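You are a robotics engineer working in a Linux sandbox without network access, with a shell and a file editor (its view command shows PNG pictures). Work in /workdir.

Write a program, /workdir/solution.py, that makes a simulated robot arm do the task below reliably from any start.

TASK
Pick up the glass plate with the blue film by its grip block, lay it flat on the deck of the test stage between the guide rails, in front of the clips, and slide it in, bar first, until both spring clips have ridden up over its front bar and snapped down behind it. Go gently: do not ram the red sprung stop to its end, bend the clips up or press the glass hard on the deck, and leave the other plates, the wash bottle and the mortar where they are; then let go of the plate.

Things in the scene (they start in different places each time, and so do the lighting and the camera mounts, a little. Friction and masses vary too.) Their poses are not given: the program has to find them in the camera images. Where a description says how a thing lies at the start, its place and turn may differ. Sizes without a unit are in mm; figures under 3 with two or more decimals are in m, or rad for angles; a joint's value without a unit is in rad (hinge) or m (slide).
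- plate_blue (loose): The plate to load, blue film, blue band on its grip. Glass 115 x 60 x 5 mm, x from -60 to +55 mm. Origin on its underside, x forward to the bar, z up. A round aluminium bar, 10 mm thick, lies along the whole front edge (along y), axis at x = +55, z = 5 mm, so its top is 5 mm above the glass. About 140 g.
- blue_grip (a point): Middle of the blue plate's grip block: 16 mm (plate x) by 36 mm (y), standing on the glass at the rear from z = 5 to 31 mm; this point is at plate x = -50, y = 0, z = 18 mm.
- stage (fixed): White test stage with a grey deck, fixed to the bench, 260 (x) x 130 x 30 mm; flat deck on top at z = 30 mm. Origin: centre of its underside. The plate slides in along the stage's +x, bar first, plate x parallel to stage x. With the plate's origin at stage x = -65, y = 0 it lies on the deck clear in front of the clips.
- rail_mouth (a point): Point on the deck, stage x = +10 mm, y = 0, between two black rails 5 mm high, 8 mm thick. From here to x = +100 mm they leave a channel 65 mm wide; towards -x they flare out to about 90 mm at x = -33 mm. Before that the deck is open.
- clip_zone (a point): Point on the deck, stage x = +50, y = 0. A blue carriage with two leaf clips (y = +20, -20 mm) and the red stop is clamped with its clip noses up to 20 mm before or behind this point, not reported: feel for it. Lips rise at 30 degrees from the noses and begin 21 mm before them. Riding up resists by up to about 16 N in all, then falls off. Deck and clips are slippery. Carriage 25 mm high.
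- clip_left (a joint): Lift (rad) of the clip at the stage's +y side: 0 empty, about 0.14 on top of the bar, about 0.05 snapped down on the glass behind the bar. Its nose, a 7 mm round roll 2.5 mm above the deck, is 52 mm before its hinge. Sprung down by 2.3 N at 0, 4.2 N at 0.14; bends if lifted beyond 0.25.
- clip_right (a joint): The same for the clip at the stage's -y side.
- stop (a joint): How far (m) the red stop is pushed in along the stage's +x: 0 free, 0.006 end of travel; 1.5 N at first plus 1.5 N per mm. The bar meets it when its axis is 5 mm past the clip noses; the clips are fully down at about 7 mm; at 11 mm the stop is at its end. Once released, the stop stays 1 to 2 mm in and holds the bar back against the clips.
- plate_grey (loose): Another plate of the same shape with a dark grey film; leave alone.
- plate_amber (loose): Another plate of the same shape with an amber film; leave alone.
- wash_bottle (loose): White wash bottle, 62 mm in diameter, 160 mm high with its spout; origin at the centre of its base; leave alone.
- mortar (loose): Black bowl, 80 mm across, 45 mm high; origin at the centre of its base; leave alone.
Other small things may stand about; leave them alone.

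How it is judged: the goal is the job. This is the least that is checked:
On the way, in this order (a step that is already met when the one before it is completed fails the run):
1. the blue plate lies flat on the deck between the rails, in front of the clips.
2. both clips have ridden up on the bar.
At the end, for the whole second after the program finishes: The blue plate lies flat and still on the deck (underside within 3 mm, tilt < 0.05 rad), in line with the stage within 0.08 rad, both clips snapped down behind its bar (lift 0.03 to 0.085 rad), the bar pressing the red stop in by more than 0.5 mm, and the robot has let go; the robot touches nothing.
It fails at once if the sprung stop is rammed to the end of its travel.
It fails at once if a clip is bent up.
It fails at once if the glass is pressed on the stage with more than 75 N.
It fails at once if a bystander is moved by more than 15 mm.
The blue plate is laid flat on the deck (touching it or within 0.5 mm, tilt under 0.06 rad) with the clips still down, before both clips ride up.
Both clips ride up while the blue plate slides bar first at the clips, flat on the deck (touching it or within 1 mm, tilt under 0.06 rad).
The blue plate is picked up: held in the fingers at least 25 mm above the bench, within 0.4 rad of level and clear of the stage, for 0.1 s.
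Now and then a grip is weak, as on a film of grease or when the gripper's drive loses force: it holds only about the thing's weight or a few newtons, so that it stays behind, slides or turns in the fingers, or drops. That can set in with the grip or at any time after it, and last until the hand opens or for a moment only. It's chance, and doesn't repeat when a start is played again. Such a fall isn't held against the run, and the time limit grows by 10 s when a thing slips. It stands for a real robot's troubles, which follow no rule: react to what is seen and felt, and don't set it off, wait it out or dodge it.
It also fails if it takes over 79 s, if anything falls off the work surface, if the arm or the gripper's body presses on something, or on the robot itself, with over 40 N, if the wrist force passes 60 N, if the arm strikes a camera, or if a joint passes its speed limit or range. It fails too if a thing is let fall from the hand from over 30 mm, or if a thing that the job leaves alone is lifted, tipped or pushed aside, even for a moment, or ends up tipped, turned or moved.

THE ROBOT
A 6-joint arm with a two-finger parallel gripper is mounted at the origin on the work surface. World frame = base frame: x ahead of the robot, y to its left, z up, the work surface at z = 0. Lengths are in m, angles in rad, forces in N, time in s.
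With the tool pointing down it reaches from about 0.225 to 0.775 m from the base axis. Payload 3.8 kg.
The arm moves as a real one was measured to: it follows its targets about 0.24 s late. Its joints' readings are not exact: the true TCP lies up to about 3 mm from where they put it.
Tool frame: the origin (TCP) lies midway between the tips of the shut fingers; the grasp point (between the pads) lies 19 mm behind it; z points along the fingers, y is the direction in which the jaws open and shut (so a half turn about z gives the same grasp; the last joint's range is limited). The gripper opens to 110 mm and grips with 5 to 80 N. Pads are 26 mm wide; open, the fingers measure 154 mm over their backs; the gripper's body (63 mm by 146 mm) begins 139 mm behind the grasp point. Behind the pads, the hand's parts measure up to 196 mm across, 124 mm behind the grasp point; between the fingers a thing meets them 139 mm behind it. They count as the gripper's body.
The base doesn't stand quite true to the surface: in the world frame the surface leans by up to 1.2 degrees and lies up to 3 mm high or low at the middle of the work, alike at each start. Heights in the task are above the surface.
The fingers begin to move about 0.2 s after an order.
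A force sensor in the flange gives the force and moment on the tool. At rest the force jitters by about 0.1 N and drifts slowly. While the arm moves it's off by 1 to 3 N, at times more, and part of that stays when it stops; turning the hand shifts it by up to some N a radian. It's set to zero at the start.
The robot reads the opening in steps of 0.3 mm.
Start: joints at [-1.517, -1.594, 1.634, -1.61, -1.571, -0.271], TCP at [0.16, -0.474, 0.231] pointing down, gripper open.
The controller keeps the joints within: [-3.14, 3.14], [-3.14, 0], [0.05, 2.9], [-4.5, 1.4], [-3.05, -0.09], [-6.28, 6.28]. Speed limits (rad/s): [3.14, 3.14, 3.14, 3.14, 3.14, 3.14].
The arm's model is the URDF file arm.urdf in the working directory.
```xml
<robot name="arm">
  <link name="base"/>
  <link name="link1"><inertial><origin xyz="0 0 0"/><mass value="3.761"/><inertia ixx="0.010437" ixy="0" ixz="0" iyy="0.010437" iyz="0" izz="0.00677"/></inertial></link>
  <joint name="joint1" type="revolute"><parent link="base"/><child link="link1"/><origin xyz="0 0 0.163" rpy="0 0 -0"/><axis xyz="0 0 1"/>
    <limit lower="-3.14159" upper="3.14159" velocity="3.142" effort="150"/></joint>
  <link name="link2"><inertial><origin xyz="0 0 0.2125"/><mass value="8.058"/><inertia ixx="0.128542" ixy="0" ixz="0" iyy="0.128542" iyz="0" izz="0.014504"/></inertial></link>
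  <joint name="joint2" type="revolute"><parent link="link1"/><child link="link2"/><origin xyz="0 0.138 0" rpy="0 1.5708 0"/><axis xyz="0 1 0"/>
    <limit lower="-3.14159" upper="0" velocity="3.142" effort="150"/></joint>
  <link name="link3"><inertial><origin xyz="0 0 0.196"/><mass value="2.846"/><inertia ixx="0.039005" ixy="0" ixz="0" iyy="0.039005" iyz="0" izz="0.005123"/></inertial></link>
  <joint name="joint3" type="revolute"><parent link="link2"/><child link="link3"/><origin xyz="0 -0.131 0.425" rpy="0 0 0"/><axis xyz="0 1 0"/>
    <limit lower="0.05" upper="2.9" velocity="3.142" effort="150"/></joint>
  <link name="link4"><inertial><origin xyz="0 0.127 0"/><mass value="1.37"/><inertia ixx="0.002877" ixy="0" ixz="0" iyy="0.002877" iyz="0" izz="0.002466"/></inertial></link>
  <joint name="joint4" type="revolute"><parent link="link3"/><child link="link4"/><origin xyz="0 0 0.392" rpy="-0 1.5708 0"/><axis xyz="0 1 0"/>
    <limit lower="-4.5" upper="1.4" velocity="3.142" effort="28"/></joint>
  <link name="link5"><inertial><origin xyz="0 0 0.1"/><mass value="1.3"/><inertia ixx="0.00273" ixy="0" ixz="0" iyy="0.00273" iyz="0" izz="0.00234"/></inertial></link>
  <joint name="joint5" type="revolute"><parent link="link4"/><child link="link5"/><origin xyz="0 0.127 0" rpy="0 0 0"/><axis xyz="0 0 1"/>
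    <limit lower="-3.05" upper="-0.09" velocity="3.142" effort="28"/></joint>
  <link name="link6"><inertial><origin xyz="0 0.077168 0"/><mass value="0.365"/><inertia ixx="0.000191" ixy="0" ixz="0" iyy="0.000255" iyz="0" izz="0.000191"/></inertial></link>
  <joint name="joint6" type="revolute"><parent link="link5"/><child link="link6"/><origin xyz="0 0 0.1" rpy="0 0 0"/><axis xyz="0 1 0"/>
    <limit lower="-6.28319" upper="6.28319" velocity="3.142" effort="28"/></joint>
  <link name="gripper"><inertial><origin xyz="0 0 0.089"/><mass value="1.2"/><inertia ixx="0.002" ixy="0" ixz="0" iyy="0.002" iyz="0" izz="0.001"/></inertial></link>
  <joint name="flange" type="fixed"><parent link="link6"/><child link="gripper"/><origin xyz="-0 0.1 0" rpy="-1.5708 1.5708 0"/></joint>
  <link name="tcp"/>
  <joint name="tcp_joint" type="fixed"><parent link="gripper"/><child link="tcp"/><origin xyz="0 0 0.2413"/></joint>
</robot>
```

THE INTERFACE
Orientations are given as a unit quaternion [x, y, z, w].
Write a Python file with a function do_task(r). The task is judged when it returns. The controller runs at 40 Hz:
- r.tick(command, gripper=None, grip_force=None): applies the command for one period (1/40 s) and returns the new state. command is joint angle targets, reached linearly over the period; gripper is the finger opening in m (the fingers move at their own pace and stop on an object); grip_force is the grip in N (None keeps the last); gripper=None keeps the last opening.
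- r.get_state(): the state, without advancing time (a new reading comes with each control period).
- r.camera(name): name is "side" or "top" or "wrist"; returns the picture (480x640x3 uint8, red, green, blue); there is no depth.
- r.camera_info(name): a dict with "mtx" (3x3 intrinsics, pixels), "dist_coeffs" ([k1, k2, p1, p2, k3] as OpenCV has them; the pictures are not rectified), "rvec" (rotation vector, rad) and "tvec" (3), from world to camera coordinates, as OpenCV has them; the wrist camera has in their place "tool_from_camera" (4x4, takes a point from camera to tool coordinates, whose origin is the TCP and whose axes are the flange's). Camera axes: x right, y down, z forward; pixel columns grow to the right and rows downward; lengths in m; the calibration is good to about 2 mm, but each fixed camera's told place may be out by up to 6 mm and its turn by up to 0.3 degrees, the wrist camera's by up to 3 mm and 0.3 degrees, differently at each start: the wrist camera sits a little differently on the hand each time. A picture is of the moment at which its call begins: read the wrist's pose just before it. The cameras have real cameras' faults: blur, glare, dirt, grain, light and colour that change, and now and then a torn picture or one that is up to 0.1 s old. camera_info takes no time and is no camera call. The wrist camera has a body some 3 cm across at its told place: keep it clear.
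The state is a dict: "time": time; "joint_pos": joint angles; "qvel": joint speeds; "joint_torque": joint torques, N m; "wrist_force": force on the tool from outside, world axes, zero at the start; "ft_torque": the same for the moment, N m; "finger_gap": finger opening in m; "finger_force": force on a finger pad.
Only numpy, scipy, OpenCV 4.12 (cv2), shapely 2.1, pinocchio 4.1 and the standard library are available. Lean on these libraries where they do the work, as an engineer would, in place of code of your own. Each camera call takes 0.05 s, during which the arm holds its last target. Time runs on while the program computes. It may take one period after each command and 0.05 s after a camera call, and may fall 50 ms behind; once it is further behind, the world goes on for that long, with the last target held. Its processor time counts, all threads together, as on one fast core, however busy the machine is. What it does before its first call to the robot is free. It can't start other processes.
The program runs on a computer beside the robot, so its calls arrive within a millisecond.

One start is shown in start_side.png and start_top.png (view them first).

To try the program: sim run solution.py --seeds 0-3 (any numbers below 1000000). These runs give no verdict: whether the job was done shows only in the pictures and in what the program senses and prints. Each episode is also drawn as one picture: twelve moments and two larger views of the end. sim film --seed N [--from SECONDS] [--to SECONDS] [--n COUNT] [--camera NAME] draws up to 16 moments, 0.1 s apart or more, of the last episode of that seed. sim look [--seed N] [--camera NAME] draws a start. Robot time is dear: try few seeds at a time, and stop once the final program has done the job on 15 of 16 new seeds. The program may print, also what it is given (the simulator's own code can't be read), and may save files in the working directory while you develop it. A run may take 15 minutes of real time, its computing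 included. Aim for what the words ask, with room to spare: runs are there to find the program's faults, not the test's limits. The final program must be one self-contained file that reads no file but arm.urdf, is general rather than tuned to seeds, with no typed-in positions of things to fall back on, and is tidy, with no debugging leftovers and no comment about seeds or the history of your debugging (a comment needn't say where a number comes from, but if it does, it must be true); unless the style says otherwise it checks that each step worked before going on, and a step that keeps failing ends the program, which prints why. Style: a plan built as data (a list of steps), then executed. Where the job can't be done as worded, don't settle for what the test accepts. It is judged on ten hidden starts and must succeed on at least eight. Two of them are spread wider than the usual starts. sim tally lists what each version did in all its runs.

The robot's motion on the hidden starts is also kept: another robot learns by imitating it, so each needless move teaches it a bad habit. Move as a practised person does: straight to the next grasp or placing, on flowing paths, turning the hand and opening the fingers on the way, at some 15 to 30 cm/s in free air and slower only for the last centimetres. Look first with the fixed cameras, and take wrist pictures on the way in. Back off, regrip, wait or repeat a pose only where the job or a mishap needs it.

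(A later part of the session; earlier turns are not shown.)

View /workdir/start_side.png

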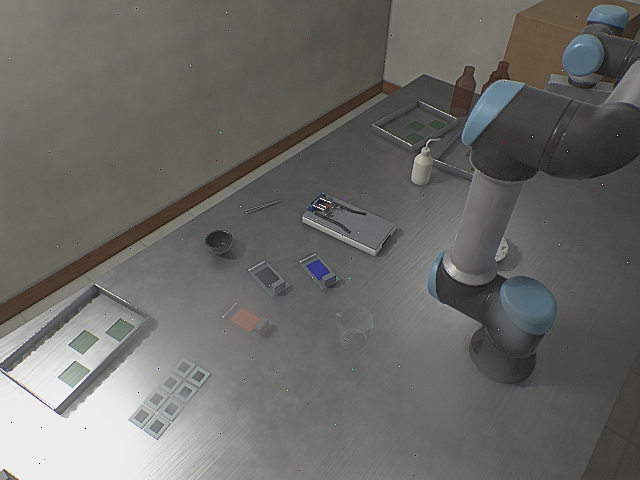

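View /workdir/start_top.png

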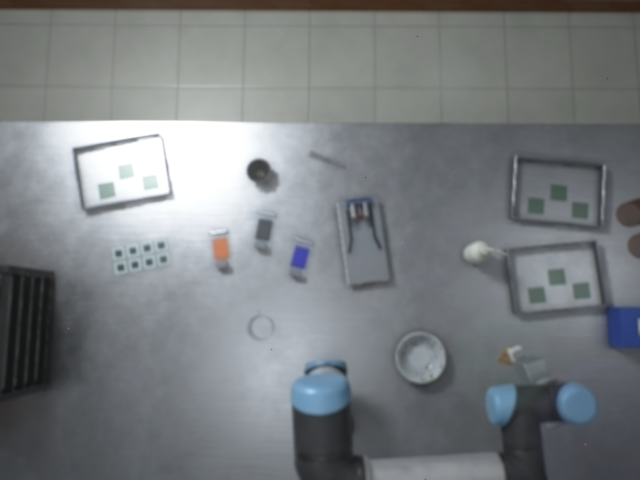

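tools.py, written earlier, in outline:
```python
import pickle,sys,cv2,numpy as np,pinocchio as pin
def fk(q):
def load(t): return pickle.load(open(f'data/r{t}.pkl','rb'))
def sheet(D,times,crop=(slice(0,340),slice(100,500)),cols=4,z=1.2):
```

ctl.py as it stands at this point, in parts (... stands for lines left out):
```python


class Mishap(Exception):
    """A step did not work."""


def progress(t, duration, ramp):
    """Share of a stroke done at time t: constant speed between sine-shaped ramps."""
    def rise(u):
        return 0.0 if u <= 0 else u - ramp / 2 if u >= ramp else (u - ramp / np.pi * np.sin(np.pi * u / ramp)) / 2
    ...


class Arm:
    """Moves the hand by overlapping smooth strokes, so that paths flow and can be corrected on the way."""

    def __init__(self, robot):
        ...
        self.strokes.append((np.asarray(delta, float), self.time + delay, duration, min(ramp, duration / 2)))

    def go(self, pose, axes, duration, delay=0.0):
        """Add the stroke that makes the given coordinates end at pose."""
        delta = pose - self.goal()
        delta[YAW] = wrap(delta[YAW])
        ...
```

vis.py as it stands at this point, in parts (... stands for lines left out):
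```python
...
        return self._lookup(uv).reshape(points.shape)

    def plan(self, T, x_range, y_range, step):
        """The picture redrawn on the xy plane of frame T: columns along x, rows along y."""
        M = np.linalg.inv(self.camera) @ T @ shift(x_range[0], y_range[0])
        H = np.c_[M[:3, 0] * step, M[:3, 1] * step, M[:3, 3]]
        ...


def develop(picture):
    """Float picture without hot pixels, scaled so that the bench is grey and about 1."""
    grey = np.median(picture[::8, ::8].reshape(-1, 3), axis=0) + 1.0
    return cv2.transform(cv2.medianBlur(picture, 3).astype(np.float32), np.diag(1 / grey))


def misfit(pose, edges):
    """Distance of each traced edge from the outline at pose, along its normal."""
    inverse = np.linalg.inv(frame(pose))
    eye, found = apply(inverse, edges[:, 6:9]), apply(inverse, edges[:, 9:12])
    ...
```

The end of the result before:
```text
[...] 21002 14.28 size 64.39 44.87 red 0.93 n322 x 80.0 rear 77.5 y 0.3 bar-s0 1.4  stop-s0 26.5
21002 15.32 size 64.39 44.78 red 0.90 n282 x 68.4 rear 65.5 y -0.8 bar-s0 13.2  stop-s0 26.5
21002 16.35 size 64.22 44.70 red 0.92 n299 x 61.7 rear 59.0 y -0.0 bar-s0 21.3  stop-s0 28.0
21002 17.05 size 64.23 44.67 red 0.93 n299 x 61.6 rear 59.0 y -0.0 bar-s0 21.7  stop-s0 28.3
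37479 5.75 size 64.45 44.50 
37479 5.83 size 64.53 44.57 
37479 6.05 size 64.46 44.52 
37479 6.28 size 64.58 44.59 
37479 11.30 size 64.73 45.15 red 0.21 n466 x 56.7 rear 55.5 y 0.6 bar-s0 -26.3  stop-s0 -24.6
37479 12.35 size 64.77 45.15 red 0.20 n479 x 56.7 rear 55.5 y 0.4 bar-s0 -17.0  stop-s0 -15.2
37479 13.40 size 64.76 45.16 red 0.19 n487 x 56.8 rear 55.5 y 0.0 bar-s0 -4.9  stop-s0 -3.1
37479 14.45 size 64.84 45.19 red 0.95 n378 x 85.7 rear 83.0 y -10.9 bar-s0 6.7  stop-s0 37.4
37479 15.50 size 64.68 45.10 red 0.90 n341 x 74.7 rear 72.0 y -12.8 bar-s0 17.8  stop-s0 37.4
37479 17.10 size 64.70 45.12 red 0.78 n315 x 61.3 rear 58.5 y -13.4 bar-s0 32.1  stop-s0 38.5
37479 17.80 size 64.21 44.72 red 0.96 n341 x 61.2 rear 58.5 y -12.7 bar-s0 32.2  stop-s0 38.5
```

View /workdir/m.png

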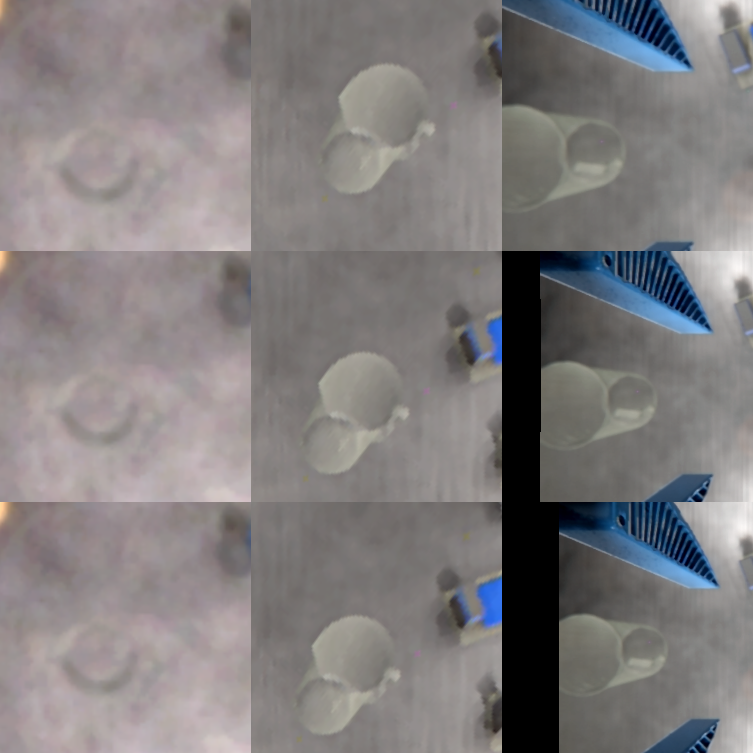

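```bash
cd /workdir; cat > solution.py <<'E'
"""Load the blue glass plate under the spring clips of the test stage.

A fixed camera gives rough places, wrist pictures taken on the way refine them, and the
wrist force finds the deck and the clips. PLAN lists the steps; after a mishap RECOVERY runs.
"""
from collections import Counter, deque, namedtuple

import cv2
import numpy as np
import pinocchio as pin
from scipy.optimize import least_squares

cv2.setNumThreads(1)
MM = 1e-3

# Plate, in its own frame.
GLASS_TOP, BAR_X, GRIP_X, GRIP_TOP = 5 * MM, 55 * MM, -50 * MM, 31 * MM
FILM_X, FILM_HALF = 2.5 * MM, (32.25 * MM, 22.5 * MM)      # middle and half sizes of the film
TIP_Z = 11 * MM                   # height of the finger tips in the grasp
STOP_SEEN_X = 61.4 * MM           # where the red stop's middle is seen when the bar touches it

# Stage, in its own frame.
DECK_Z, DECK_HALF_WIDTH = 30 * MM, 62 * MM
RAIL_HEIGHT, RAIL_WIDTH = 5 * MM, 8 * MM
RAIL_LINE = np.array([[-33, 47.7], [10, 36.5], [100, 36.5]]) * MM      # middle of the +y rail
LAY_X = -65 * MM                  # the plate's origin when it is laid down
BAR_LIMIT = 78 * MM               # the bar's farthest seat
# The bar's seat, counted from meeting the lips, from the push dying away, and from meeting the stop.
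SEAT_AFTER = {"lips": 22.8 * MM, "crest": 6.5 * MM, "stop": 2.6 * MM}

# Hand and motion.
OPEN, SHUT, GRIP_FORCE = 60 * MM, 20 * MM, 50.0
HOLDING = (29 * MM, 39 * MM)      # finger gaps that mean the grip block is in the hand
SENSOR_ARM = 0.25                 # from the force sensor to the plate
REACH_HEIGHT, CARRY_HEIGHT = 0.12, 0.065      # above the grasp; above the bench
DECK_PRESS = 4.0
DT, RAMP, PICTURE_PERIOD = 1 / 40, 0.55, 0.2
BENCH_X, BENCH_Y = (0.1, 0.9), (-0.7, 0.7)    # the part of the bench that is searched
TRIES = 4


class Mishap(Exception):
    """A step did not work."""


# ---------------------------------------------------------------- geometry
# A pose is (x, y, z, roll, pitch, yaw); a frame is its 4x4 matrix.
X, Y, Z, ROLL, PITCH, YAW = ALL = range(6)
ACROSS = [X, Y, ROLL, PITCH, YAW]
inv = np.linalg.inv


def frame(pose):
    T = np.eye(4)
    T[:3, :3] = pin.rpy.rpyToMatrix(*map(float, pose[3:]))
    T[:3, 3] = pose[:3]
    return T


def pose_of(T):
    return np.r_[T[:3, 3], pin.rpy.matrixToRpy(np.ascontiguousarray(T[:3, :3]))]


def offset(x=0.0, y=0.0, z=0.0, pitch=0.0, yaw=0.0):
    return np.array([x, y, z, 0.0, pitch, yaw])


def shift(*args, **kwargs):
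    return frame(offset(*args, **kwargs))


def apply(T, points):
    return points @ T[:3, :3].T + T[:3, 3]


def wrap(angle):
    return (angle + np.pi) % (2 * np.pi) - np.pi


def apart(a, b):
    """Horizontal distance between two poses."""
    return np.linalg.norm(a[:2] - b[:2])


def pitched(pivot, angle):
    """Turn about the y axis through a point; a positive angle lowers +x."""
    return shift(*pivot, pitch=angle) @ shift(*-np.asarray(pivot))


GRASP = shift(GRIP_X, 0, TIP_Z)                            # the hand, in the plate's frame
PAD_POINT = np.array([GRIP_X, 0, (TIP_Z + GRIP_TOP) / 2])  # what a loose plate swings about


# -------------------------------------------------------------- perception
class View(namedtuple("View", "image info camera speed")):
    """A picture, its camera's frame, and how fast the camera moved."""

    def sample(self, points):
        """Colours at 3-D points (rows, columns, 3); NaN outside the picture."""
        local = apply(inv(self.camera), points.reshape(-1, 3))
        uv = cv2.projectPoints(local, np.zeros(3), np.zeros(3), self.info["mtx"], self.info["dist_coeffs"])[0]
        return self.lookup(uv.reshape(len(points), -1, 2).astype(np.float32))

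    def plan(self, T, x_range, y_range, step):
        """The picture redrawn on the xy plane of frame T: columns along x, rows along y."""
        M = inv(self.camera) @ T @ shift(x_range[0], y_range[0])
        homography = np.c_[M[:3, 0] * step, M[:3, 1] * step, M[:3, 3]]
        size = (round(np.ptp(x_range) / step) + 1, round(np.ptp(y_range) / step) + 1)
        return self.lookup(cv2.initUndistortRectifyMap(self.info["mtx"], self.info["dist_coeffs"], inv(homography),
                                                       np.eye(3), size, cv2.CV_32FC2)[0])

    def lookup(self, uv):
        return cv2.remap(self.image, uv, None, cv2.INTER_LINEAR, borderValue=(np.nan,) * 3)


def develop(picture):
    """Float picture without hot pixels, scaled so that the bench is grey and about 1."""
    grey = np.median(picture[::8, ::8].reshape(-1, 3), axis=0) + 1.0
    return cv2.transform(cv2.medianBlur(picture, 3).astype(np.float32), np.diag(1 / grey))


def fixed_view(robot, name):
    info, T = robot.camera_info(name), np.eye(4)
    T[:3, :3], T[:3, 3] = cv2.Rodrigues(np.asarray(info["rvec"], float))[0], info["tvec"]
    return View(develop(robot.camera(name)), info, inv(T), 0.0)


def blueness(rgb):
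    return rgb[..., 2] - np.maximum(rgb[..., 0], rgb[..., 1])


def darkness(rgb):
    return -np.log(rgb.mean(axis=-1) + 0.05)


PROFILE_STEP = 0.5 * MM


def fall(profiles):
    """How fast each row falls, per mm."""
    return -np.gradient(cv2.GaussianBlur(profiles, (5, 1), 1.2), axis=1) * MM / PROFILE_STEP


# An outline has rows (point, outward normal), a measure of edge strength along the normals
# (1 = just credible), and the height at which a side that faces the camera ends, if it has one.
Outline = namedtuple("Outline", "rows strength foot")


def edge(a, b, z, count, side, out=0.0):
    """Outline rows along a-b; side +1 puts the normal to the left; `out` moves them along it."""
    a, b = np.asarray(a, float), np.asarray(b, float)
    along = (b - a) / np.linalg.norm(b - a)
    normal = side * np.array([-along[1], along[0]])
    points = a + np.outer((np.arange(count) + 0.5) / count, b - a) + out * normal
    return np.c_[points, np.full(count, z), np.tile([*normal, 0.0], (count, 1))]


def film_outline():
    (hx, hy), trim, rows = FILM_HALF, 3 * MM, []
    for s in (1, -1):
        rows.append(edge((FILM_X + s * hx, trim - hy), (FILM_X + s * hx, hy - trim), GLASS_TOP, 10, -s))
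        rows.append(edge((FILM_X - hx + trim, s * hy), (FILM_X + hx - trim, s * hy), GLASS_TOP, 10, s))
    return Outline(np.vstack(rows), lambda rgb: fall(blueness(rgb)) / 0.02, None)


def rail_outline():
    top, rows = DECK_Z + RAIL_HEIGHT, []
    for s in (1, -1):
        tip, knee, end = RAIL_LINE * (1, s)
        for side in (1, -1):
            rows += [edge(tip, knee, top, 8, side, RAIL_WIDTH / 2), edge(knee, end, top, 12, side, RAIL_WIDTH / 2)]
        across = np.array([tip[1] - knee[1], knee[0] - tip[0]]) * 2.5 * MM / np.linalg.norm(knee - tip)
        rows.append(edge(tip - across, tip + across, top, 5, 1))
    return Outline(np.vstack(rows), lambda rgb: fall(darkness(rgb)) / 0.025, DECK_Z)


def deck_outline():
    rows = [edge((-0.11, s * DECK_HALF_WIDTH), (0.07, s * DECK_HALF_WIDTH), DECK_Z, 26, s) for s in (1, -1)]
    return Outline(np.vstack(rows), lambda rgb: np.linalg.norm(fall(np.log(rgb + 0.05)), axis=-1) / 0.025, None)


FILM, RAILS, DECK = film_outline(), rail_outline(), deck_outline()
FLAT = {X: 0.05, Y: 0.05, YAW: 0.5}               # a fit's free coordinates, and their spread
FLAT_ANY_HEIGHT = {**FLAT, Z: 0.02}
ANY_TILT = {**FLAT_ANY_HEIGHT, ROLL: 0.4, PITCH: 0.4}


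def scan(view, pose, outlines, reach):
    """Edge strength across the outlines at pose: (rows, distances along the normals, strengths)."""
    T = frame(pose)
    eye = apply(inv(T), view.camera[:3, 3])
    count = round(reach / PROFILE_STEP) + 4
    distances = np.arange(-count, count + 1) * PROFILE_STEP
    parts = []
    for outline in outlines:
        rows = outline.rows.copy()
        if outline.foot is not None:
            rows[np.sum((eye - rows[:, :3]) * rows[:, 3:], axis=1) > 0, 2] = outline.foot
        colours = view.sample(apply(T, rows[:, None, :3] + distances[:, None] * rows[:, None, 3:]))
        parts.append((rows, np.nan_to_num(outline.strength(colours))[:, 3:-3]))
    rows, strengths = map(np.vstack, zip(*parts))
    return rows, distances[3:-3], strengths


def trace(view, pose, outlines, reach):
    """The strongest edge near each outline point: (rows, the points seen, in the view's frame)."""
    rows, distances, strengths = scan(view, pose, outlines, reach)
    k = strengths[:, 1:-1].argmax(axis=1) + 1
    a, b, c = (strengths[np.arange(len(rows)), k + i] for i in (-1, 0, 1))
    distance = distances[k] + PROFILE_STEP * np.clip((a - c) / (2 * (a - 2 * b + c) - 1e-9), -1, 1)
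    good = (b > 1) & (b >= a) & (b >= c)
    return rows[good], apply(frame(pose), rows[:, :3] + distance[:, None] * rows[:, 3:])[good]


def misfit(view, pose, rows, seen):
    """Distance of each traced edge from the outline at pose, along its normal."""
    T = inv(frame(pose))
    eye, seen = apply(T, view.camera[:3, 3]), apply(T, seen)
    hit = eye + (seen - eye) * (rows[:, 2:3] - eye[2]) / (seen[:, 2:] - eye[2])
    return np.sum((hit - rows[:, :3]) * rows[:, 3:], axis=1)


def lock_on(view, pose, outlines, reaches, slack):
    """Pull a pose onto the edges in a view, in narrowing passes: (pose, number of edges that agree)."""
    free, spread, start = list(slack), np.array(list(slack.values())), pose

    def moved(u):
        result = start.copy()
        result[free] += u * spread
        return result

    u = np.zeros(len(free))
    for reach in reaches:
        rows, seen = trace(view, pose, outlines, reach)
        if len(rows) < 12:
            return pose, 0

        def residuals(u):
            e = misfit(view, moved(u), rows, seen) / (reach / 4)
            return np.r_[np.sign(e) * np.sqrt(np.log1p(e * e)), u]

        u = least_squares(residuals, u, method="lm", x_scale="jac", xtol=1e-4, ftol=1e-4, max_nfev=120).x
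        pose = moved(u)
    return pose, int(np.sum(np.abs(misfit(view, pose, rows, seen)) < reaches[-1] / 2))


def find_film(view, T, x_range, y_range, step):
    """The most film-like blue patch on the xy plane of frame T: (quality, the plate's pose).

    Of the plate's two possible headings it gives the one nearer to T's x axis."""
    rgb = view.plan(T @ shift(z=GLASS_TOP), x_range, y_range, step)
    blue = cv2.GaussianBlur(np.nan_to_num(blueness(rgb) / (rgb[..., 2] + 0.15)), (0, 0), 1.0)
    wide, narrow = (np.ones((round(size / step) | 1,) * 2, np.uint8) for size in (80 * MM, 20 * MM))
    blue = cv2.morphologyEx(np.maximum(blue, -0.05), cv2.MORPH_TOPHAT, wide)
    core, best = cv2.erode(blue, narrow), (0.0, None)
    for _ in range(4):
        _, level, _, (column, row) = cv2.minMaxLoc(core)
        if level < 0.06:
            break
        labels = cv2.connectedComponents((blue > 0.55 * level).astype(np.uint8))[1]
        patch = labels == labels[row, column]
        core[patch] = 0
        points = np.argwhere(patch)[:, ::-1] * step + (x_range[0], y_range[0])
        variances, axes = np.linalg.eigh(np.cov(points.T))
        half = np.sqrt(3 * variances[::-1] + 1e-12)
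        quality = level * np.exp(-np.sum(np.log(half / FILM_HALF) ** 2) / 0.1)
        if quality > best[0]:
            heading = wrap(2 * np.arctan2(axes[1, 1], axes[0, 1])) / 2
            best = (quality, pose_of(T @ shift(*points.mean(axis=0), yaw=heading) @ shift(-FILM_X)))
    return best


def sight_plate(view, guess, span, slack):
    """The plate's pose from a wrist picture, within `span` of a guess; None if it is not seen."""
    quality, pose = find_film(view, frame(guess), (-span, span), (-span, span), 2 * MM)
    if quality < 0.04:
        return None
    pose, count = lock_on(view, pose, [FILM], (6 * MM, 3 * MM, 2 * MM), slack)
    return pose if count >= 26 else None


def bar_evidence(view, plate):
    """How much more the front end than the rear end shows a bar across the whole width."""
    def ridge(sign):
        T = frame(plate) @ shift(FILM_X + sign * (BAR_X - FILM_X), 0, GLASS_TOP)
        strip = darkness(view.plan(T, (-7 * MM, 7 * MM), (-26 * MM, 27 * MM), MM))
        bands = np.diff(strip, axis=1).reshape(6, 9, -1).mean(axis=1)
        return np.sqrt(np.maximum(np.min(bands @ bands.mean(axis=0)), 0.0))
    return np.nan_to_num(ridge(1) - ridge(-1))


def sight_swung_plate(view, held):
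    """The pose in the hand of a plate that has swung or slid from `held`; None if it is not seen."""
    poses = [frame(held) @ shift(x, 0, z) @ pitched(PAD_POINT, angle) for angle in np.arange(0, 1.4, 0.05)
             for x in (-5 * MM, 0, 5 * MM) for z in np.arange(0, -20, -4) * MM]
    rows = FILM.rows[::2]
    inside, outside = (blueness(view.sample(np.array([apply(T, rows[:, :3] + out * rows[:, 3:]) for T in poses])))
                       for out in (-3 * MM, 3 * MM))
    best = poses[np.argmax(np.nan_to_num(inside - outside).mean(axis=1))]
    pose, count = lock_on(view, pose_of(best), [FILM], (4 * MM, 2 * MM), {X: 0.01, Y: 0.005, Z: 0.01, PITCH: 0.1, YAW: 0.05})
    return pose if count >= 20 else None


def stop_gap(view, plate):
    """How far the red stop is ahead of the plate's bar; None if it is not seen there."""
    step, x_range, y_range = 0.5 * MM, (50 * MM, 100 * MM), (-15 * MM, 15 * MM)
    rgb = view.plan(frame(plate) @ shift(z=10 * MM), x_range, y_range, step)
    red = np.nan_to_num(rgb[..., 0] - np.maximum(rgb[..., 1], rgb[..., 2]))
    _, level, _, (column, row) = cv2.minMaxLoc(cv2.blur(red, (5, 15)))
    if level < 0.15:
        return None
    labels = cv2.connectedComponents((red > level / 2).astype(np.uint8))[1]
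    rows, columns = np.nonzero(labels == labels[row, column])
    whole = 3 * MM < np.ptp(columns) * step < 10 * MM and 9 * MM < np.ptp(rows) * step < 22 * MM
    return x_range[0] + columns.mean() * step - STOP_SEEN_X if whole else None


STAGE_STEP = 4 * MM


def stage_pattern(yaw):
    """Pattern of the dark rails on the plain deck, centred on the stage's origin."""
    half, turn = round(0.145 / STAGE_STEP), shift(yaw=yaw)[:2, :2]

    def pixels(points):
        return np.round((points @ turn.T / STAGE_STEP + half) * 16).astype(np.int32)

    rails, deck = np.zeros((2, 2 * half + 1, 2 * half + 1), np.uint8)
    cv2.polylines(rails, [pixels(RAIL_LINE * (1, s)) for s in (1, -1)], False, 255, 1, cv2.LINE_AA, 4)
    cv2.fillPoly(deck, [pixels(np.array([[-120, -56], [5, -56], [5, 56], [-120, 56]]) * MM)], 255, cv2.LINE_AA, 4)
    rails, deck = rails.astype(np.float32), deck.astype(np.float32)
    rails *= 1 + 2 * deck / 255
    deck *= cv2.dilate(rails, np.ones((3, 3))) == 0
    return rails / rails.sum() - 2 * deck / deck.sum()


STAGE_PATTERNS = [(yaw, stage_pattern(yaw)) for yaw in np.radians(np.arange(-180, 180, 6))]


def find_stage(view):
    """Best match of the rails anywhere on the bench: (quality, the stage's pose)."""
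    dark = darkness(view.plan(shift(z=DECK_Z + RAIL_HEIGHT / 2), BENCH_X, BENCH_Y, STAGE_STEP))
    ridges = cv2.morphologyEx(np.nan_to_num(dark), cv2.MORPH_TOPHAT, np.ones((5, 5), np.uint8))
    ridges = np.minimum(ridges / 0.3, 1)
    matches = [(cv2.minMaxLoc(cv2.filter2D(ridges, -1, pattern, borderType=cv2.BORDER_CONSTANT)), yaw)
               for yaw, pattern in STAGE_PATTERNS]
    (_, quality, _, (column, row)), yaw = max(matches, key=lambda match: match[0][1])
    pose = offset(BENCH_X[0] + column * STAGE_STEP, BENCH_Y[0] + row * STAGE_STEP, yaw=yaw)
    return quality, lock_on(view, pose, [RAILS], (5 * MM, 4 * MM), FLAT)[0]


STAGE_SHIFTS = np.stack(np.meshgrid(np.arange(-12, 12.1, 1.5) * MM, np.arange(-14, 14.1, 0.7) * MM,
                                    np.arange(-0.045, 0.046, 0.015)), axis=-1).reshape(-1, 3)


def sight_stage(view, guess, plate):
    """The stage's pose from a wrist picture, near a guess and past the held plate; None if it is not seen.

    A rail's shadow is as dark as the rail, so all small shifts are scored, with the deck's sides too."""
    def in_sight(outline):
        T = inv(frame(plate))
        eye, points = apply(T, view.camera[:3, 3]), apply(T @ frame(guess), outline.rows[:, :3])
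        x, y, _ = (eye + (points - eye) * (GLASS_TOP - eye[2]) / (points[:, 2:] - eye[2])).T
        return outline._replace(rows=outline.rows[((np.abs(y) > 31 * MM) | (x > BAR_X + 7 * MM)) & (x > GRIP_X + 10 * MM)])

    outlines = [in_sight(RAILS), in_sight(DECK)]
    if min(len(outline.rows) for outline in outlines) < 10:
        return None
    rows, distances, strengths = scan(view, guess, outlines, 20 * MM)
    strengths = np.maximum(strengths, 0)
    levers = np.c_[rows[:, 3:5], rows[:, 0] * rows[:, 4] - rows[:, 1] * rows[:, 3]]
    k = np.rint((STAGE_SHIFTS @ levers.T - distances[0]) / PROFILE_STEP).astype(int).clip(0, len(distances) - 1)
    x, y, yaw = STAGE_SHIFTS[np.argmax((strengths / (strengths + 3))[np.arange(len(rows)), k].sum(axis=1))]
    pose, count = lock_on(view, pose_of(frame(guess) @ shift(x, y, yaw=yaw)), outlines, (1.5 * MM,),
                          {X: 0.002, Y: 0.002, YAW: 0.015})
    return pose if count >= 30 else None


class Track:
    """Weighted median of a first guess and later sightings, so that a stale or torn picture does no harm."""

    def __init__(self, guess):
        self.poses, self.weights, self.pose = [guess], [1.0], guess

    @property
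    def sightings(self):
        return len(self.poses) - 1

    def add(self, pose, speed):
        self.poses.append(np.r_[pose[:YAW], self.pose[YAW] + wrap(pose[YAW] - self.pose[YAW])])
        self.weights.append((1 + 0.3 * self.sightings) / (0.3 + 3 * speed))
        self.pose = np.quantile(self.poses, 0.5, axis=0, weights=self.weights, method="inverted_cdf")


# ------------------------------------------------------------------ motion
HAND_FROM_TOOL = np.diag([-1.0, 1.0, -1.0, 1.0])      # the hand's frame: at the TCP, z up, x towards the camera


def progress(t, duration):
    """Share of a stroke done at time t: constant speed between sine-shaped ramps."""
    ramp = min(RAMP, duration / 2)

    def rise(u):
        return 0.0 if u <= 0 else u - ramp / 2 if u >= ramp else (u - ramp / np.pi * np.sin(np.pi * u / ramp)) / 2
    return (rise(t) - rise(t - duration + ramp)) / (duration - ramp)


class Arm:
    """Moves the hand by overlapping smooth strokes, so that paths flow and can be corrected on the way."""

    def __init__(self, robot):
        self.model = pin.buildModelFromUrdf("arm.urdf")
        self.data, self.tcp = self.model.createData(), self.model.getFrameId("tcp")
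        self.robot, self.camera_info = robot, robot.camera_info("wrist")
        self.state = robot.get_state()
        self.joints = np.array(self.state["joint_pos"])
        self.opening, self.grip_force = None, GRIP_FORCE
        self.wrenches, self.looked = deque(maxlen=20), -np.inf
        self.hold(self.pose())

    @property
    def time(self):
        return self.robot.get_state()["time"]

    def tool(self, joints):
        pin.framesForwardKinematics(self.model, self.data, np.asarray(joints))
        return self.data.oMf[self.tcp].homogeneous

    def jacobian(self, joints):
        return pin.computeFrameJacobian(self.model, self.data, np.asarray(joints), self.tcp, pin.LOCAL_WORLD_ALIGNED)

    def hand(self):
        """The hand's measured frame."""
        return self.tool(self.state["joint_pos"]) @ HAND_FROM_TOOL

    def pose(self):
        return pose_of(self.hand())

    def velocity(self):
        return (self.jacobian(self.state["joint_pos"]) @ self.state["qvel"])[:3]

    def wrench(self, ticks):
        """Force and moment in world axes, averaged over the last ticks."""
        return np.mean(list(self.wrenches)[-ticks:], axis=0)

    def bump(self):
        """How far the upward force has risen within the last half second."""
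        return self.wrench(2)[Z] - np.median([wrench[Z] for wrench in self.wrenches])

    def target(self, time):
        return (self.base + self.drift * (time - self.since)
                + sum(delta * progress(time - start, duration) for delta, start, duration in self.strokes))

    def goal(self):
        return self.base + sum(delta for delta, _, _ in self.strokes)

    def end_time(self):
        return max([start + duration for _, start, duration in self.strokes], default=0.0)

    def hold(self, pose):
        self.base, self.strokes, self.drift, self.since = np.array(pose), [], np.zeros(6), 0.0

    def glide(self, velocity):
        """Keep moving at this velocity, on top of any strokes."""
        now = self.time
        self.base = self.base + self.drift * (now - self.since)
        self.drift, self.since = offset(*velocity), now

    def brake(self):
        self.hold(self.pose() + offset(*(0.1 * self.velocity())))

    def stroke(self, delta, duration, delay=0.0):
        self.strokes.append((delta, self.time + delay, duration))

    def go(self, pose, duration, delay=0.0, axes=ALL):
        """Add the stroke that makes the given coordinates end at pose."""
        delta = pose - self.goal()
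        delta[YAW] = wrap(delta[YAW])
        self.stroke(np.where(np.isin(ALL, axes), delta, 0.0), duration, delay)

    def travel(self, pose, speed, radius):
        """Cross to pose, rising first if it is higher, and keeping `radius` from the base; returns the time taken."""
        start = self.goal()
        turn = max(abs(wrap(pose - start)[3:]))
        duration = max(apart(pose, start) / speed, turn / 1.2) + RAMP
        rise, delay = pose[Z] - start[Z], 0.0
        if rise > 5 * MM:
            self.go(pose, rise / 0.25 + 0.5, axes=[Z])
            delay = 0.55 * (rise / 0.25 + 0.5)
        self.go(pose, duration, delay)
        line = np.linspace(start[:2], pose[:2], 21)
        radii = np.linalg.norm(line, axis=1)
        bow = min(radius, radii[0], radii[-1]) - radii.min()
        if bow > 3 * MM:
            out = offset(*(bow * line[radii.argmin()] / radii.min()))
            self.stroke(out, duration / 2, delay)
            self.stroke(-out, duration / 2, delay + duration / 2)
        return delay + duration

    def tick(self, lead=0.0):
        wanted = frame(self.target(self.time + DT + lead)) @ HAND_FROM_TOOL
        joints = self.joints
        for _ in range(4):
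            T = self.tool(joints)
            error = np.r_[wanted[:3, 3] - T[:3, 3], pin.log3(wanted[:3, :3] @ T[:3, :3].T)]
            joints = joints + np.linalg.solve(self.jacobian(joints), error)
        if (np.abs(error).max() > MM or np.any(joints < self.model.lowerPositionLimit)
                or np.any(joints > self.model.upperPositionLimit)):
            raise Mishap("the pose is out of reach")
        self.joints = joints
        self.state = self.robot.tick(joints, self.opening, self.grip_force)
        self.wrenches.append(np.r_[self.state["wrist_force"], self.state["ft_torque"]])

    def wait(self, seconds):
        end = self.time + seconds
        while self.time < end - DT / 2:
            self.tick()

    def finish(self):
        self.wait(self.end_time() - self.time)

    def picture_due(self, period=PICTURE_PERIOD):
        return self.time > self.looked + period - 1.5 * DT

    def look(self):
        """A wrist picture. The target rests while it is taken, so it is first set to the middle of that rest."""
        self.tick(lead=DT)
        self.state, self.looked = self.robot.get_state(), self.time
        camera = self.tool(self.state["joint_pos"]) @ self.camera_info["tool_from_camera"]
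        return View(develop(self.robot.camera("wrist")), self.camera_info, camera, np.linalg.norm(self.velocity()))


def in_hand(view):
    """A wrist view, placed in the hand's frame."""
    return view._replace(camera=HAND_FROM_TOOL @ view.info["tool_from_camera"])


# --------------------------------------------------------------- the steps
class Job:
    """What is known so far."""

    def __init__(self, robot):
        self.robot, self.arm = robot, Arm(robot)
        self.plate = None             # the plate's pose where it last lay
        self.surveyed = None          # the same by the fixed camera, until that camera's error is known
        self.stage = None             # Track of the stage's pose
        self.held = None              # the plate's pose in the hand
        self.held_look = None         # how that first looked, to tell a slip by
        self.tare = np.zeros(6)
        self.stop_places = []         # sightings of the stage x at which the bar meets the free stop
        self.askew = False            # the plate lay tilted when it was last found
        self.airborne = False
        self.laid = False             # the plate lies between the rails
        self.felt_snap = False
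        self.seated = False

    def carried(self):
        """The frame of the plate in the hand."""
        return self.arm.hand() @ frame(self.held)

    def hand_for(self, x, z=0.0):
        """The hand's pose that puts the plate on the stage's axis, its origin at x and z above the deck."""
        return pose_of(frame(self.stage.pose) @ shift(x, 0, DECK_Z + z) @ inv(frame(self.held)))

    def on_stage(self, plate):
        """A plate's frame as a pose on the deck."""
        return pose_of(shift(z=-DECK_Z) @ inv(frame(self.stage.pose)) @ plate)

    def holding(self):
        return HOLDING[0] < self.arm.state["finger_gap"] < HOLDING[1]

    def feel_grip(self):
        if not self.holding():
            raise Mishap("the plate is not in the fingers")
        if self.arm.state["finger_force"] < GRIP_FORCE / 2:
            raise Mishap("the grip has gone weak")

    def watch_grip(self):
        """Take a wrist picture and check in it that the plate has not moved in the fingers."""
        for _ in range(2):
            view = self.arm.look()
            pose, count = lock_on(in_hand(view), self.held_look, [FILM], (3 * MM, 2 * MM), FLAT_ANY_HEIGHT)
            if count >= 22 and np.all(np.abs(pose - self.held_look)[[X, Y, Z, YAW]] < (1.5 * MM, 3 * MM, 5 * MM, 0.07)):
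                return view
        raise Mishap("the plate has moved in the fingers")


def survey(job):
    """Find the plate and the stage with a fixed camera."""
    for name in ("top", "side"):
        view = fixed_view(job.robot, name)
        quality, plate = find_film(view, np.eye(4), BENCH_X, BENCH_Y, 3 * MM)
        if quality > 0.15:
            quality, stage = find_stage(view)
            if quality > 0.6:
                job.plate, job.surveyed, job.stage = plate, plate, Track(stage)
                return
    raise Mishap("no fixed camera shows both the blue plate and the stage")


def reach(job):
    """Bring the open fingers round the grip block, aiming with wrist pictures on the way."""
    arm, track, bars = job.arm, Track(job.plate), []
    arm.opening, arm.grip_force = OPEN, GRIP_FORCE
    grasp = pose_of(frame(job.plate) @ GRASP)
    away = pose_of(inv(frame(grasp)) @ frame(arm.goal()))
    straddling = abs(away[Y]) < 6 * MM and abs(away[X]) < 30 * MM and np.all(np.abs(away[3:]) < 0.15)
    height = max(away[Z], 0.0) if straddling else min(REACH_HEIGHT, 0.05 + apart(grasp, arm.goal()))
    crossing = arm.travel(pose_of(frame(grasp) @ shift(z=height)), 0.3, 0.33)
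    arm.go(grasp, height / 0.17 + RAMP, crossing - (RAMP if straddling else 0.35))
    last_look = arm.end_time() - 0.3
    while arm.time < arm.end_time():
        arm.tick()
        away = pose_of(inv(frame(grasp)) @ arm.hand())
        if away[Z] < 0.05 and arm.bump() > 10:
            raise Mishap("the fingers met something on the way down")
        if job.surveyed is not None and away[Z] < 0.06 and not track.sightings:
            raise Mishap("the wrist camera does not see the plate")
        if np.linalg.norm(away[:2]) < 0.08 and arm.time < last_look and arm.picture_due():
            view = arm.look()
            pose = sight_plate(view, track.pose, 0.08, ANY_TILT if job.askew else FLAT_ANY_HEIGHT)
            if pose is None:
                continue
            bars.append(bar_evidence(view, pose))
            if len(bars) >= 2 and max(bars) < -0.05:
                job.plate = pose_of(frame(pose) @ shift(2 * FILM_X, yaw=np.pi))
                raise Mishap("the bar is at the plate's other end")
            track.add(pose, view.speed)
            grasp = pose_of(frame(track.pose) @ GRASP)
            arm.go(grasp, 0.4)
    job.plate = track.pose
    if job.surveyed is not None:
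        # The fixed camera is out by about as much at the stage as at the plate.
        if not job.askew and apart(job.plate, job.surveyed) < 0.025:
            job.stage = Track(job.stage.pose + offset(*(job.plate - job.surveyed)[:3]))
        job.surveyed = None


def grip(job):
    """Close on the grip block and see how the plate sits in the hand."""
    arm = job.arm
    arm.opening = SHUT
    arm.wait(0.2)
    job.tare, deadline = arm.wrench(4), arm.time + 0.6
    while arm.state["finger_force"] < GRIP_FORCE / 2 and arm.time < deadline:
        arm.tick()
    arm.wait(0.075)
    job.feel_grip()
    view = in_hand(arm.look())
    job.held, count = lock_on(view, pose_of(inv(GRASP)), [FILM], (6 * MM, 3 * MM, 2 * MM), FLAT)
    if count < 22:
        raise Mishap("the plate is not where it should be in the hand")
    job.held_look = lock_on(view, job.held, [FILM], (3 * MM, 2 * MM), FLAT_ANY_HEIGHT)[0]


def carry(job):
    """Lift the plate and take it to just above the deck, aiming with wrist pictures of the rails."""
    arm = job.arm
    job.airborne = True
    place = job.hand_for(LAY_X, 3 * MM)
    over = place.copy()
    over[Z] = max(job.stage.pose[Z] + CARRY_HEIGHT + TIP_Z, arm.goal()[Z] + 0.03)
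    crossing = arm.travel(over, 0.27, np.inf)
    arm.go(place, 0.9, crossing - 0.25)
    end, sightings = arm.end_time() - 0.15, job.stage.sightings
    while arm.time < end or job.stage.sightings < sightings + 2:
        if arm.time > end + 1.5:
            raise Mishap("the wrist camera does not see the rails")
        arm.tick()
        job.feel_grip()
        near = apart(arm.pose(), place) < 0.04
        if near and arm.bump() > 8:
            raise Mishap("the plate met something above the deck")
        if arm.picture_due(PICTURE_PERIOD if near else 0.3):
            view = job.watch_grip()
            pose = sight_stage(view, job.stage.pose, pose_of(job.carried())) if near else None
            if pose is not None:
                job.stage.add(pose, view.speed)
                place = job.hand_for(LAY_X, 3 * MM)
                arm.go(place, 0.4)


def lay(job):
    """Lower the plate until the deck is felt."""
    arm = job.arm
    start, job.tare = arm.time, arm.wrench(8)
    arm.glide((0, 0, -7 * MM))
    while (arm.wrench(2) - job.tare)[Z] < 4.5:
        arm.tick()
        job.feel_grip()
        if arm.time < start + 0.3 and arm.bump() < 1.5:
            job.tare = arm.wrench(8)
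        if job.on_stage(job.carried())[Z] < -15 * MM:
            raise Mishap("the deck was not felt")
    rest = arm.goal()
    rest[Z] = arm.pose()[Z]
    arm.hold(rest)
    job.airborne = False
    if job.askew:
        raise Mishap("the plate was picked up tilted and needs a fresh grip")
    lying = job.on_stage(job.carried())
    if abs(lying[Y]) > 3 * MM or abs(lying[YAW]) > 0.04:
        raise Mishap("the plate came down beside the stage's axis")
    job.laid = True


def seat_estimate(marks):
    """The stage x at which the bar is seated, from the marks felt and seen so far."""
    seats = {name: x + SEAT_AFTER[name] for name, x in marks.items()}
    if abs(seats.get("lips", np.inf) - seats.get("crest", 0.0)) > 3 * MM:
        seats.pop("lips", None)
    return np.median(list(seats.values())) if seats else BAR_LIMIT


def slide(job):
    """Push the plate along the deck, through the clips' resistance, until they have snapped down."""
    arm, axes = job.arm, frame(job.stage.pose)[:3, :3]
    marks, peak, speed = {}, 0.0, 0.0
    job.felt_snap = False
    arm.go(job.hand_for(job.on_stage(job.carried())[X]), 0.6, axes=[X, Y, YAW])
    arm.looked = arm.time
    while True:
        job.feel_grip()
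        force, moment = (arm.wrench(2) - job.tare).reshape(2, 3) @ axes
        push = (moment[Y] / SENSOR_ARM - force[X]) / 2
        bar = job.on_stage(job.carried())[X] + BAR_X
        if push > 30 or abs(force[Y]) > 25 or force[Z] > 35:
            raise Mishap("the plate is jammed")

        if "crest" in marks:
            if push > 5:                      # the clips are down and the stop pushes back
                break
        elif push > 4.5:
            marks.setdefault("lips", bar - 0.5 * MM)
            peak = max(peak, push)
        elif peak > 6 and push < 1:
            marks["crest"] = bar
        elif peak < 6:
            marks.pop("lips", None)
        if job.stop_places:
            marks["stop"] = np.quantile(job.stop_places, 0.3)
        seat = seat_estimate(marks)
        if bar > seat - 0.4 * MM:
            break

        # Slow down for the clips, lean lightly on the deck, and give way to the rails.
        cruise = 0.028 if "lips" not in marks else 0.016 if push > 0.7 * peak else 0.011
        ordered = job.on_stage(frame(arm.target(arm.time)) @ frame(job.held))[X] + BAR_X
        speed = min(speed + 0.12 * DT, cruise, max(10 * (seat + 0.3 * MM - ordered), 0.0))
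        pressed = force[Z] - np.clip(force[Z], DECK_PRESS, 14 if "lips" in marks else DECK_PRESS)
        sideways = force[Y] - np.clip(force[Y], -1.5, 1.5)
        arm.glide(axes @ (speed, *np.clip(0.3 * MM * np.array([sideways, pressed]), -3 * MM, 3 * MM)))

        if "crest" not in marks and arm.picture_due(0.3):
            gap = stop_gap(in_hand(job.watch_grip()), job.held)
            if gap is not None and gap > 2 * MM:
                job.stop_places.append(job.on_stage(job.carried())[X] + BAR_X + gap)
        arm.tick()
    arm.hold(arm.pose())
    job.felt_snap = "crest" in marks


def let_go(job):
    """Open the fingers."""
    arm = job.arm
    if job.held is not None and job.holding():
        job.plate = pose_of(job.carried())
    arm.opening, deadline = OPEN, arm.time + 1.5
    while arm.state["finger_gap"] < OPEN - 6 * MM:
        if arm.time > deadline:
            raise Mishap("the fingers do not open")
        arm.tick()
    job.airborne, job.held = False, None


def withdraw(job):
    """Lift the hand away, checking on the way that the bar rests against the stop."""
    arm = job.arm
    arm.stroke(offset(z=0.07), 0.9)
    for _ in range(3):
        arm.wait(0.1)
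        view = arm.look()
        plate = sight_plate(view, job.plate, 0.06, FLAT_ANY_HEIGHT)
        gap = None if plate is None else stop_gap(view, plate)
        if gap is not None and gap < 1.5 * MM:
            break
    else:
        if gap is not None or not job.felt_snap:
            raise Mishap("the bar is not seen to rest against the stop")
    arm.finish()
    arm.wait(0.2)


def set_down(job):
    """Put a plate that has slipped in the fingers on the nearer free place: where it lay, or the deck."""
    arm = job.arm

    def swung():
        view = in_hand(arm.look())
        pose = sight_swung_plate(view, job.held)
        return pose_of(frame(job.held) @ pitched(PAD_POINT, 1.3)) if pose is None else pose

    def hand_over(place, held, angle):
        """The level hand's pose when the plate, tipped by angle, has its bar on the place."""
        pads = inv(GRASP) @ shift(*PAD_POINT)
        pivot = apply(inv(frame(held)), pads[:3, 3])
        point = apply(frame(place) @ pitched((BAR_X, 0, GLASS_TOP), angle), pivot)
        return np.r_[point - pads[:3, 3], 0, 0, place[YAW]]

    places = [pose_of(frame(job.stage.pose) @ shift(LAY_X, 0, DECK_Z))] + ([] if job.askew else [job.plate])
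    place = min(places, key=lambda place: apart(place, pose_of(job.carried())))
    held = swung()
    if apart(place, pose_of(job.carried())) > 0.025:
        hanging = 1.3 if held[PITCH] > 0.25 or arm.state["finger_force"] < GRIP_FORCE / 2 else 0.25
        over = hand_over(place, held, hanging)
        over[Z] += job.stage.pose[Z] + 0.055 - place[Z]
        arm.travel(over, 0.15, np.inf)
        while arm.time < arm.end_time() and job.holding():
            arm.tick()
        held = swung()
    if not job.holding():
        arm.brake()
        return

    # Bring the bar down first, then swing the grip block down about it.
    angle = max(held[PITCH], 0.0)
    path = [hand_over(place, held, a) for a in np.linspace(angle, 0, 2 + int(angle / 0.15))]
    path[0][Z] += 4 * MM
    path[-1][Z] += 4 * MM
    arm.go(path[0], np.linalg.norm((path[0] - arm.goal())[:3]) / 0.1 + 0.4)
    for pose in path[1:]:
        arm.go(pose, 0.6, max(arm.end_time() - arm.time - 0.3, 0.0))
    tare = arm.wrench(8)
    while job.holding() and (arm.wrench(2) - tare)[Z] < 12 and arm.pose()[Z] > path[-1][Z] - 7 * MM:
        if arm.time > arm.end_time():
            arm.glide((0, 0, -10 * MM))
        if arm.pose()[Z] < path[0][Z] + 3 * MM:
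            arm.grip_force = 10.0             # lets the plate turn flat
        arm.tick()
    arm.hold(arm.pose())
    job.plate, job.held = place, None


def find_again(job):
    """See where the plate has come to lie: from here, from higher up, or else with a fixed camera."""
    arm, bench = job.arm, job.stage.pose[Z]

    def level(pose):
        x, y = job.on_stage(frame(pose))[:2]
        return offset(*pose[:2], bench + (DECK_Z if abs(x) < 0.13 and abs(y) < DECK_HALF_WIDTH else 0.0), yaw=pose[YAW])

    def by_wrist():
        arm.finish()
        arm.wait(0.25)
        view = arm.look()
        guess = level(offset(*(arm.hand() @ inv(GRASP))[:2, 3], yaw=job.plate[YAW]))
        pose = sight_plate(view, guess, 0.2, ANY_TILT)
        if pose is None:
            return False
        job.askew = np.hypot(pose[ROLL], pose[PITCH]) > 0.1 or abs(pose[Z] - level(pose)[Z]) > 8 * MM
        job.plate = pose if job.askew else lock_on(view, level(pose), [FILM], (4 * MM, 2 * MM), {**FLAT, Z: 0.002})[0]
        lying = job.on_stage(frame(job.plate))
        under_clips = lying[X] + BAR_X > 0 and abs(lying[Y]) < 5 * MM and abs(lying[YAW]) < 0.1
        in_line = not job.askew and lying[X] > LAY_X - 10 * MM and abs(lying[Y]) < 5 * MM and abs(lying[YAW]) < 0.1
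        job.laid = in_line or (job.laid and under_clips)
        if job.laid:
            job.askew = False
            job.plate = lock_on(view, level(job.plate), [FILM], (4 * MM, 2 * MM), {**FLAT, Z: 0.002})[0]
        gap = stop_gap(view, job.plate)
        job.seated = job.laid and gap is not None and gap < 1.5 * MM
        return True

    if by_wrist():
        return
    arm.go(offset(z=bench + 0.17), 1.0, axes=[Z, ROLL, PITCH])
    if by_wrist():
        return
    views = [fixed_view(job.robot, name) for name in ("top", "side")]
    plane = shift(z=bench)
    quality, pose = max((find_film(view, plane, BENCH_X, BENCH_Y, 3 * MM) for view in views), key=lambda found: found[0])
    if quality < 0.1:
        raise Mishap("no camera shows the blue plate")
    job.plate = level(pose)
    arm.travel(pose_of(frame(job.plate) @ GRASP @ shift(z=REACH_HEIGHT)), 0.25, 0.33)
    if not by_wrist():
        raise Mishap("the wrist camera does not see the plate")


# ---------------------------------------------------------------- the plan
Step = namedtuple("Step", "run skip", defaults=[lambda job: False])

PLAN = [
    Step(survey, skip=lambda job: job.stage is not None),
    Step(reach, skip=lambda job: job.seated),
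    Step(grip, skip=lambda job: job.seated),
    Step(carry, skip=lambda job: job.laid),
    Step(lay, skip=lambda job: job.laid),
    Step(slide, skip=lambda job: job.seated),
    Step(let_go),
    Step(withdraw),
]

RECOVERY = [
    Step(set_down, skip=lambda job: not (job.airborne and job.holding())),
    Step(let_go, skip=lambda job: job.stage is None),
    Step(find_again, skip=lambda job: job.stage is None),
]


def do_task(r):
    job, steps, failures = Job(r), deque(PLAN), Counter()
    while steps:
        step = steps.popleft()
        name = step.run.__name__
        try:
            if not step.skip(job):
                step.run(job)
        except Mishap as mishap:
            job.arm.brake()
            failures[name] += 1
            print(f"{job.arm.time:.1f} s, {name}: {mishap}")
            if failures[name] >= TRIES:
                print(f"Giving up: {name} failed {TRIES} times.")
                return
            steps = deque(RECOVERY + PLAN)
    print(f"Plate loaded after {job.arm.time:.1f} s.")
E
cat > t2.py <<'E'
from solution import *
import tools,time
np.set_printoptions(precision=4,suppress=True,linewidth=200)
for t in (37479,1759,20462,21002,21115):
  D=tools.load(t); i=D['info']['wrist']; held=D['dbg']['held']; st=D['dbg']['stage'].copy(); print(t,st)
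  P=[p for p in D['pics'] if p[0]=='wrist']
  st[2]=.001
  if t==37479: st[:2]+=[.004,-.011]
  for n,s,im in P:
    T=tools.fk(s['joint_pos']); pl=T@HAND_FROM_TOOL@frame(held); rel=pose_of(inv(frame(st))@pl)
    if np.hypot(rel[0]+.065,rel[1])>.05 or s['time']<6: continue
    v=View(develop(im),i,T@i['tool_from_camera'],0); t0=time.process_time()
    p=sight_stage(v,st,pose_of(pl)); t1=time.process_time()
    print('  %.2f'%s['time'],rel[:3]*1e3,None if p is None else (pose_of(inv(frame(st))@frame(p))[[0,1,5]]*1e3).round(1),None if p is None else lock_on(v,p,[RAILS,DECK],(1.5*MM,),FLAT)[1],'%.3f'%(t1-t0))
E
python t2.py
```

```text
37479 [ 0.5703 -0.1696  0.      0.      0.      0.2775]
  8.50 [-55.7072  33.5583  67.2363] [ -4.8  -0.8 -32.4] 63 0.051
  8.72 [-63.8468  15.9161  65.6909] [ -6.4  -0.7 -14.7] 56 0.095
  8.93 [-65.4502  12.4987  58.3801] [ -6.4  -0.6 -13.1] 66 0.066
  9.15 [-65.8083  11.8309  45.258 ] [-5.2 -0.5 -8.8] 65 0.078
  11.30 [-65.72    11.5535  30.7781] [-5.8 -0.6 -8.4] 62 0.081
  12.35 [-56.5125  11.3259  30.556 ] [ -5.5  -0.4 -11.4] 67 0.076
  13.40 [-44.5076  11.1694  30.5993] [-4.5 -0.5 -8.3] 71 0.098
  14.45 [-32.8828  10.7059  30.8919] [-4.3 -0.5 -5.5] 73 0.075
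  15.50 [-21.4124  10.7189  32.0805] [-3.8 -0.4 -5.5] 73 0.064
1759 [ 0.5968 -0.0925  0.0016  0.      0.     -0.2679]
  7.79 [-72.2999  48.0572  67.1258] None None 0.063
  8.02 [-61.9703  12.211   66.949 ] [ 0.9  1.7 16.6] 59 0.062
  8.24 [-60.8146   1.238   63.3945] [ 0.9  1.3 15.4] 61 0.097
  8.44 [-62.4891  -0.7885  54.3656] [ 0.8  1.1 17.1] 58 0.081
  11.47 [-64.8865   0.0108  29.7591] [ 0.9  1.1 15.5] 54 0.080
  12.52 [-55.6435  -0.0136  29.7215] [ 1.2  1.2 17.2] 52 0.066
  13.57 [-43.6553  -0.0372  29.7278] [ 1.5  1.2 20.2] 59 0.079
  14.62 [-31.636    0.0291  29.7325] [ 2.6  1.3 22.5] 66 0.081
  15.67 [-19.6603   0.134   29.7517] [ 2.1  1.2 24.2] 65 0.065
20462 [ 0.579  -0.1396  0.0012  0.      0.      0.0419]
  6.78 [-54.3817  43.8021  66.0789] None None 0.049
  7.00 [-61.9073  11.0845  65.8378] [-0.3  1.1 23.4] 47 0.050
  7.22 [-64.1243   1.8868  61.8379] [-0.   0.4 -3.5] 44 0.066
  7.45 [-64.5405   0.3131  50.9826] [-0.2 -0.1 -7.5] 50 0.063
  10.30 [-64.9191  -0.0461  29.1636] [ -0.6  -0.4 -12.9] 39 0.063
  11.35 [-55.6573  -0.1083  29.156 ] [-0.1 -0.2 -8.2] 42 0.064
  12.40 [-43.6522  -0.0797  29.1946] [ 0.  -0.5 -8.2] 54 0.064
  13.45 [-32.3167  -0.1834  29.1479] [ 0.7 -0.6  0.8] 41 0.076
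  14.50 [-20.0771   0.1116  29.5464] [ 0.9 -0.9  3.5] 53 0.063
21002 [ 0.626   0.0044  0.002   0.      0.     -0.1302]
  7.58 [-63.0832  23.2379  65.5818] [  0.6   0.5 -25.7] 50 0.049
  7.80 [-61.2207   5.9164  63.9123] [ 3.   1.6 -4.8] 61 0.065
  8.03 [-62.4258   1.8285  55.5976] [-0.2 -1.   0.4] 38 0.065
  11.12 [-64.89     0.0168  28.7776] [  1.8   0.3 -19.4] 48 0.064
  12.18 [-55.6847  -0.0315  28.7485] [  1.8   0.1 -22.6] 46 0.064
  13.22 [-43.6963  -0.1972  28.7718] [  2.2   0.2 -25.4] 48 0.051
  14.28 [-32.3758  -0.3245  28.6875] [  2.9   0.5 -21.7] 55 0.064
  15.32 [-20.6273  -0.4695  29.1501] [ 4.1  1.2 -7.8] 69 0.063
21115 [ 0.6047 -0.1018  0.007   0.      0.     -0.2427]
  7.72 [-68.8144  12.7792  63.9039] [  0.6   3.8 -16. ] 42 0.064
  7.95 [-68.8424  -2.4397  59.9795] [  0.2   3.6 -11.1] 57 0.066
  8.18 [-67.5981  -2.2947  51.6568] [  0.2   3.7 -12.7] 51 0.081
  12.57 [-64.9983   0.0015  28.1362] [  0.1   3.2 -10.3] 36 0.067
  13.62 [-55.7521   0.2796  27.2632] [  0.7   4.1 -13. ] 38 0.079
  14.68 [-43.749    0.5945  26.0197] [ 1.5  3.6 -7.5] 41 0.065
  15.72 [-31.7509   0.783   24.7819] [ 1.5  4.2 -9.8] 40 0.114
  16.77 [-19.7491   0.9661  23.5588] [ 1.9  3.8 -0.4] 45 0.079
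```

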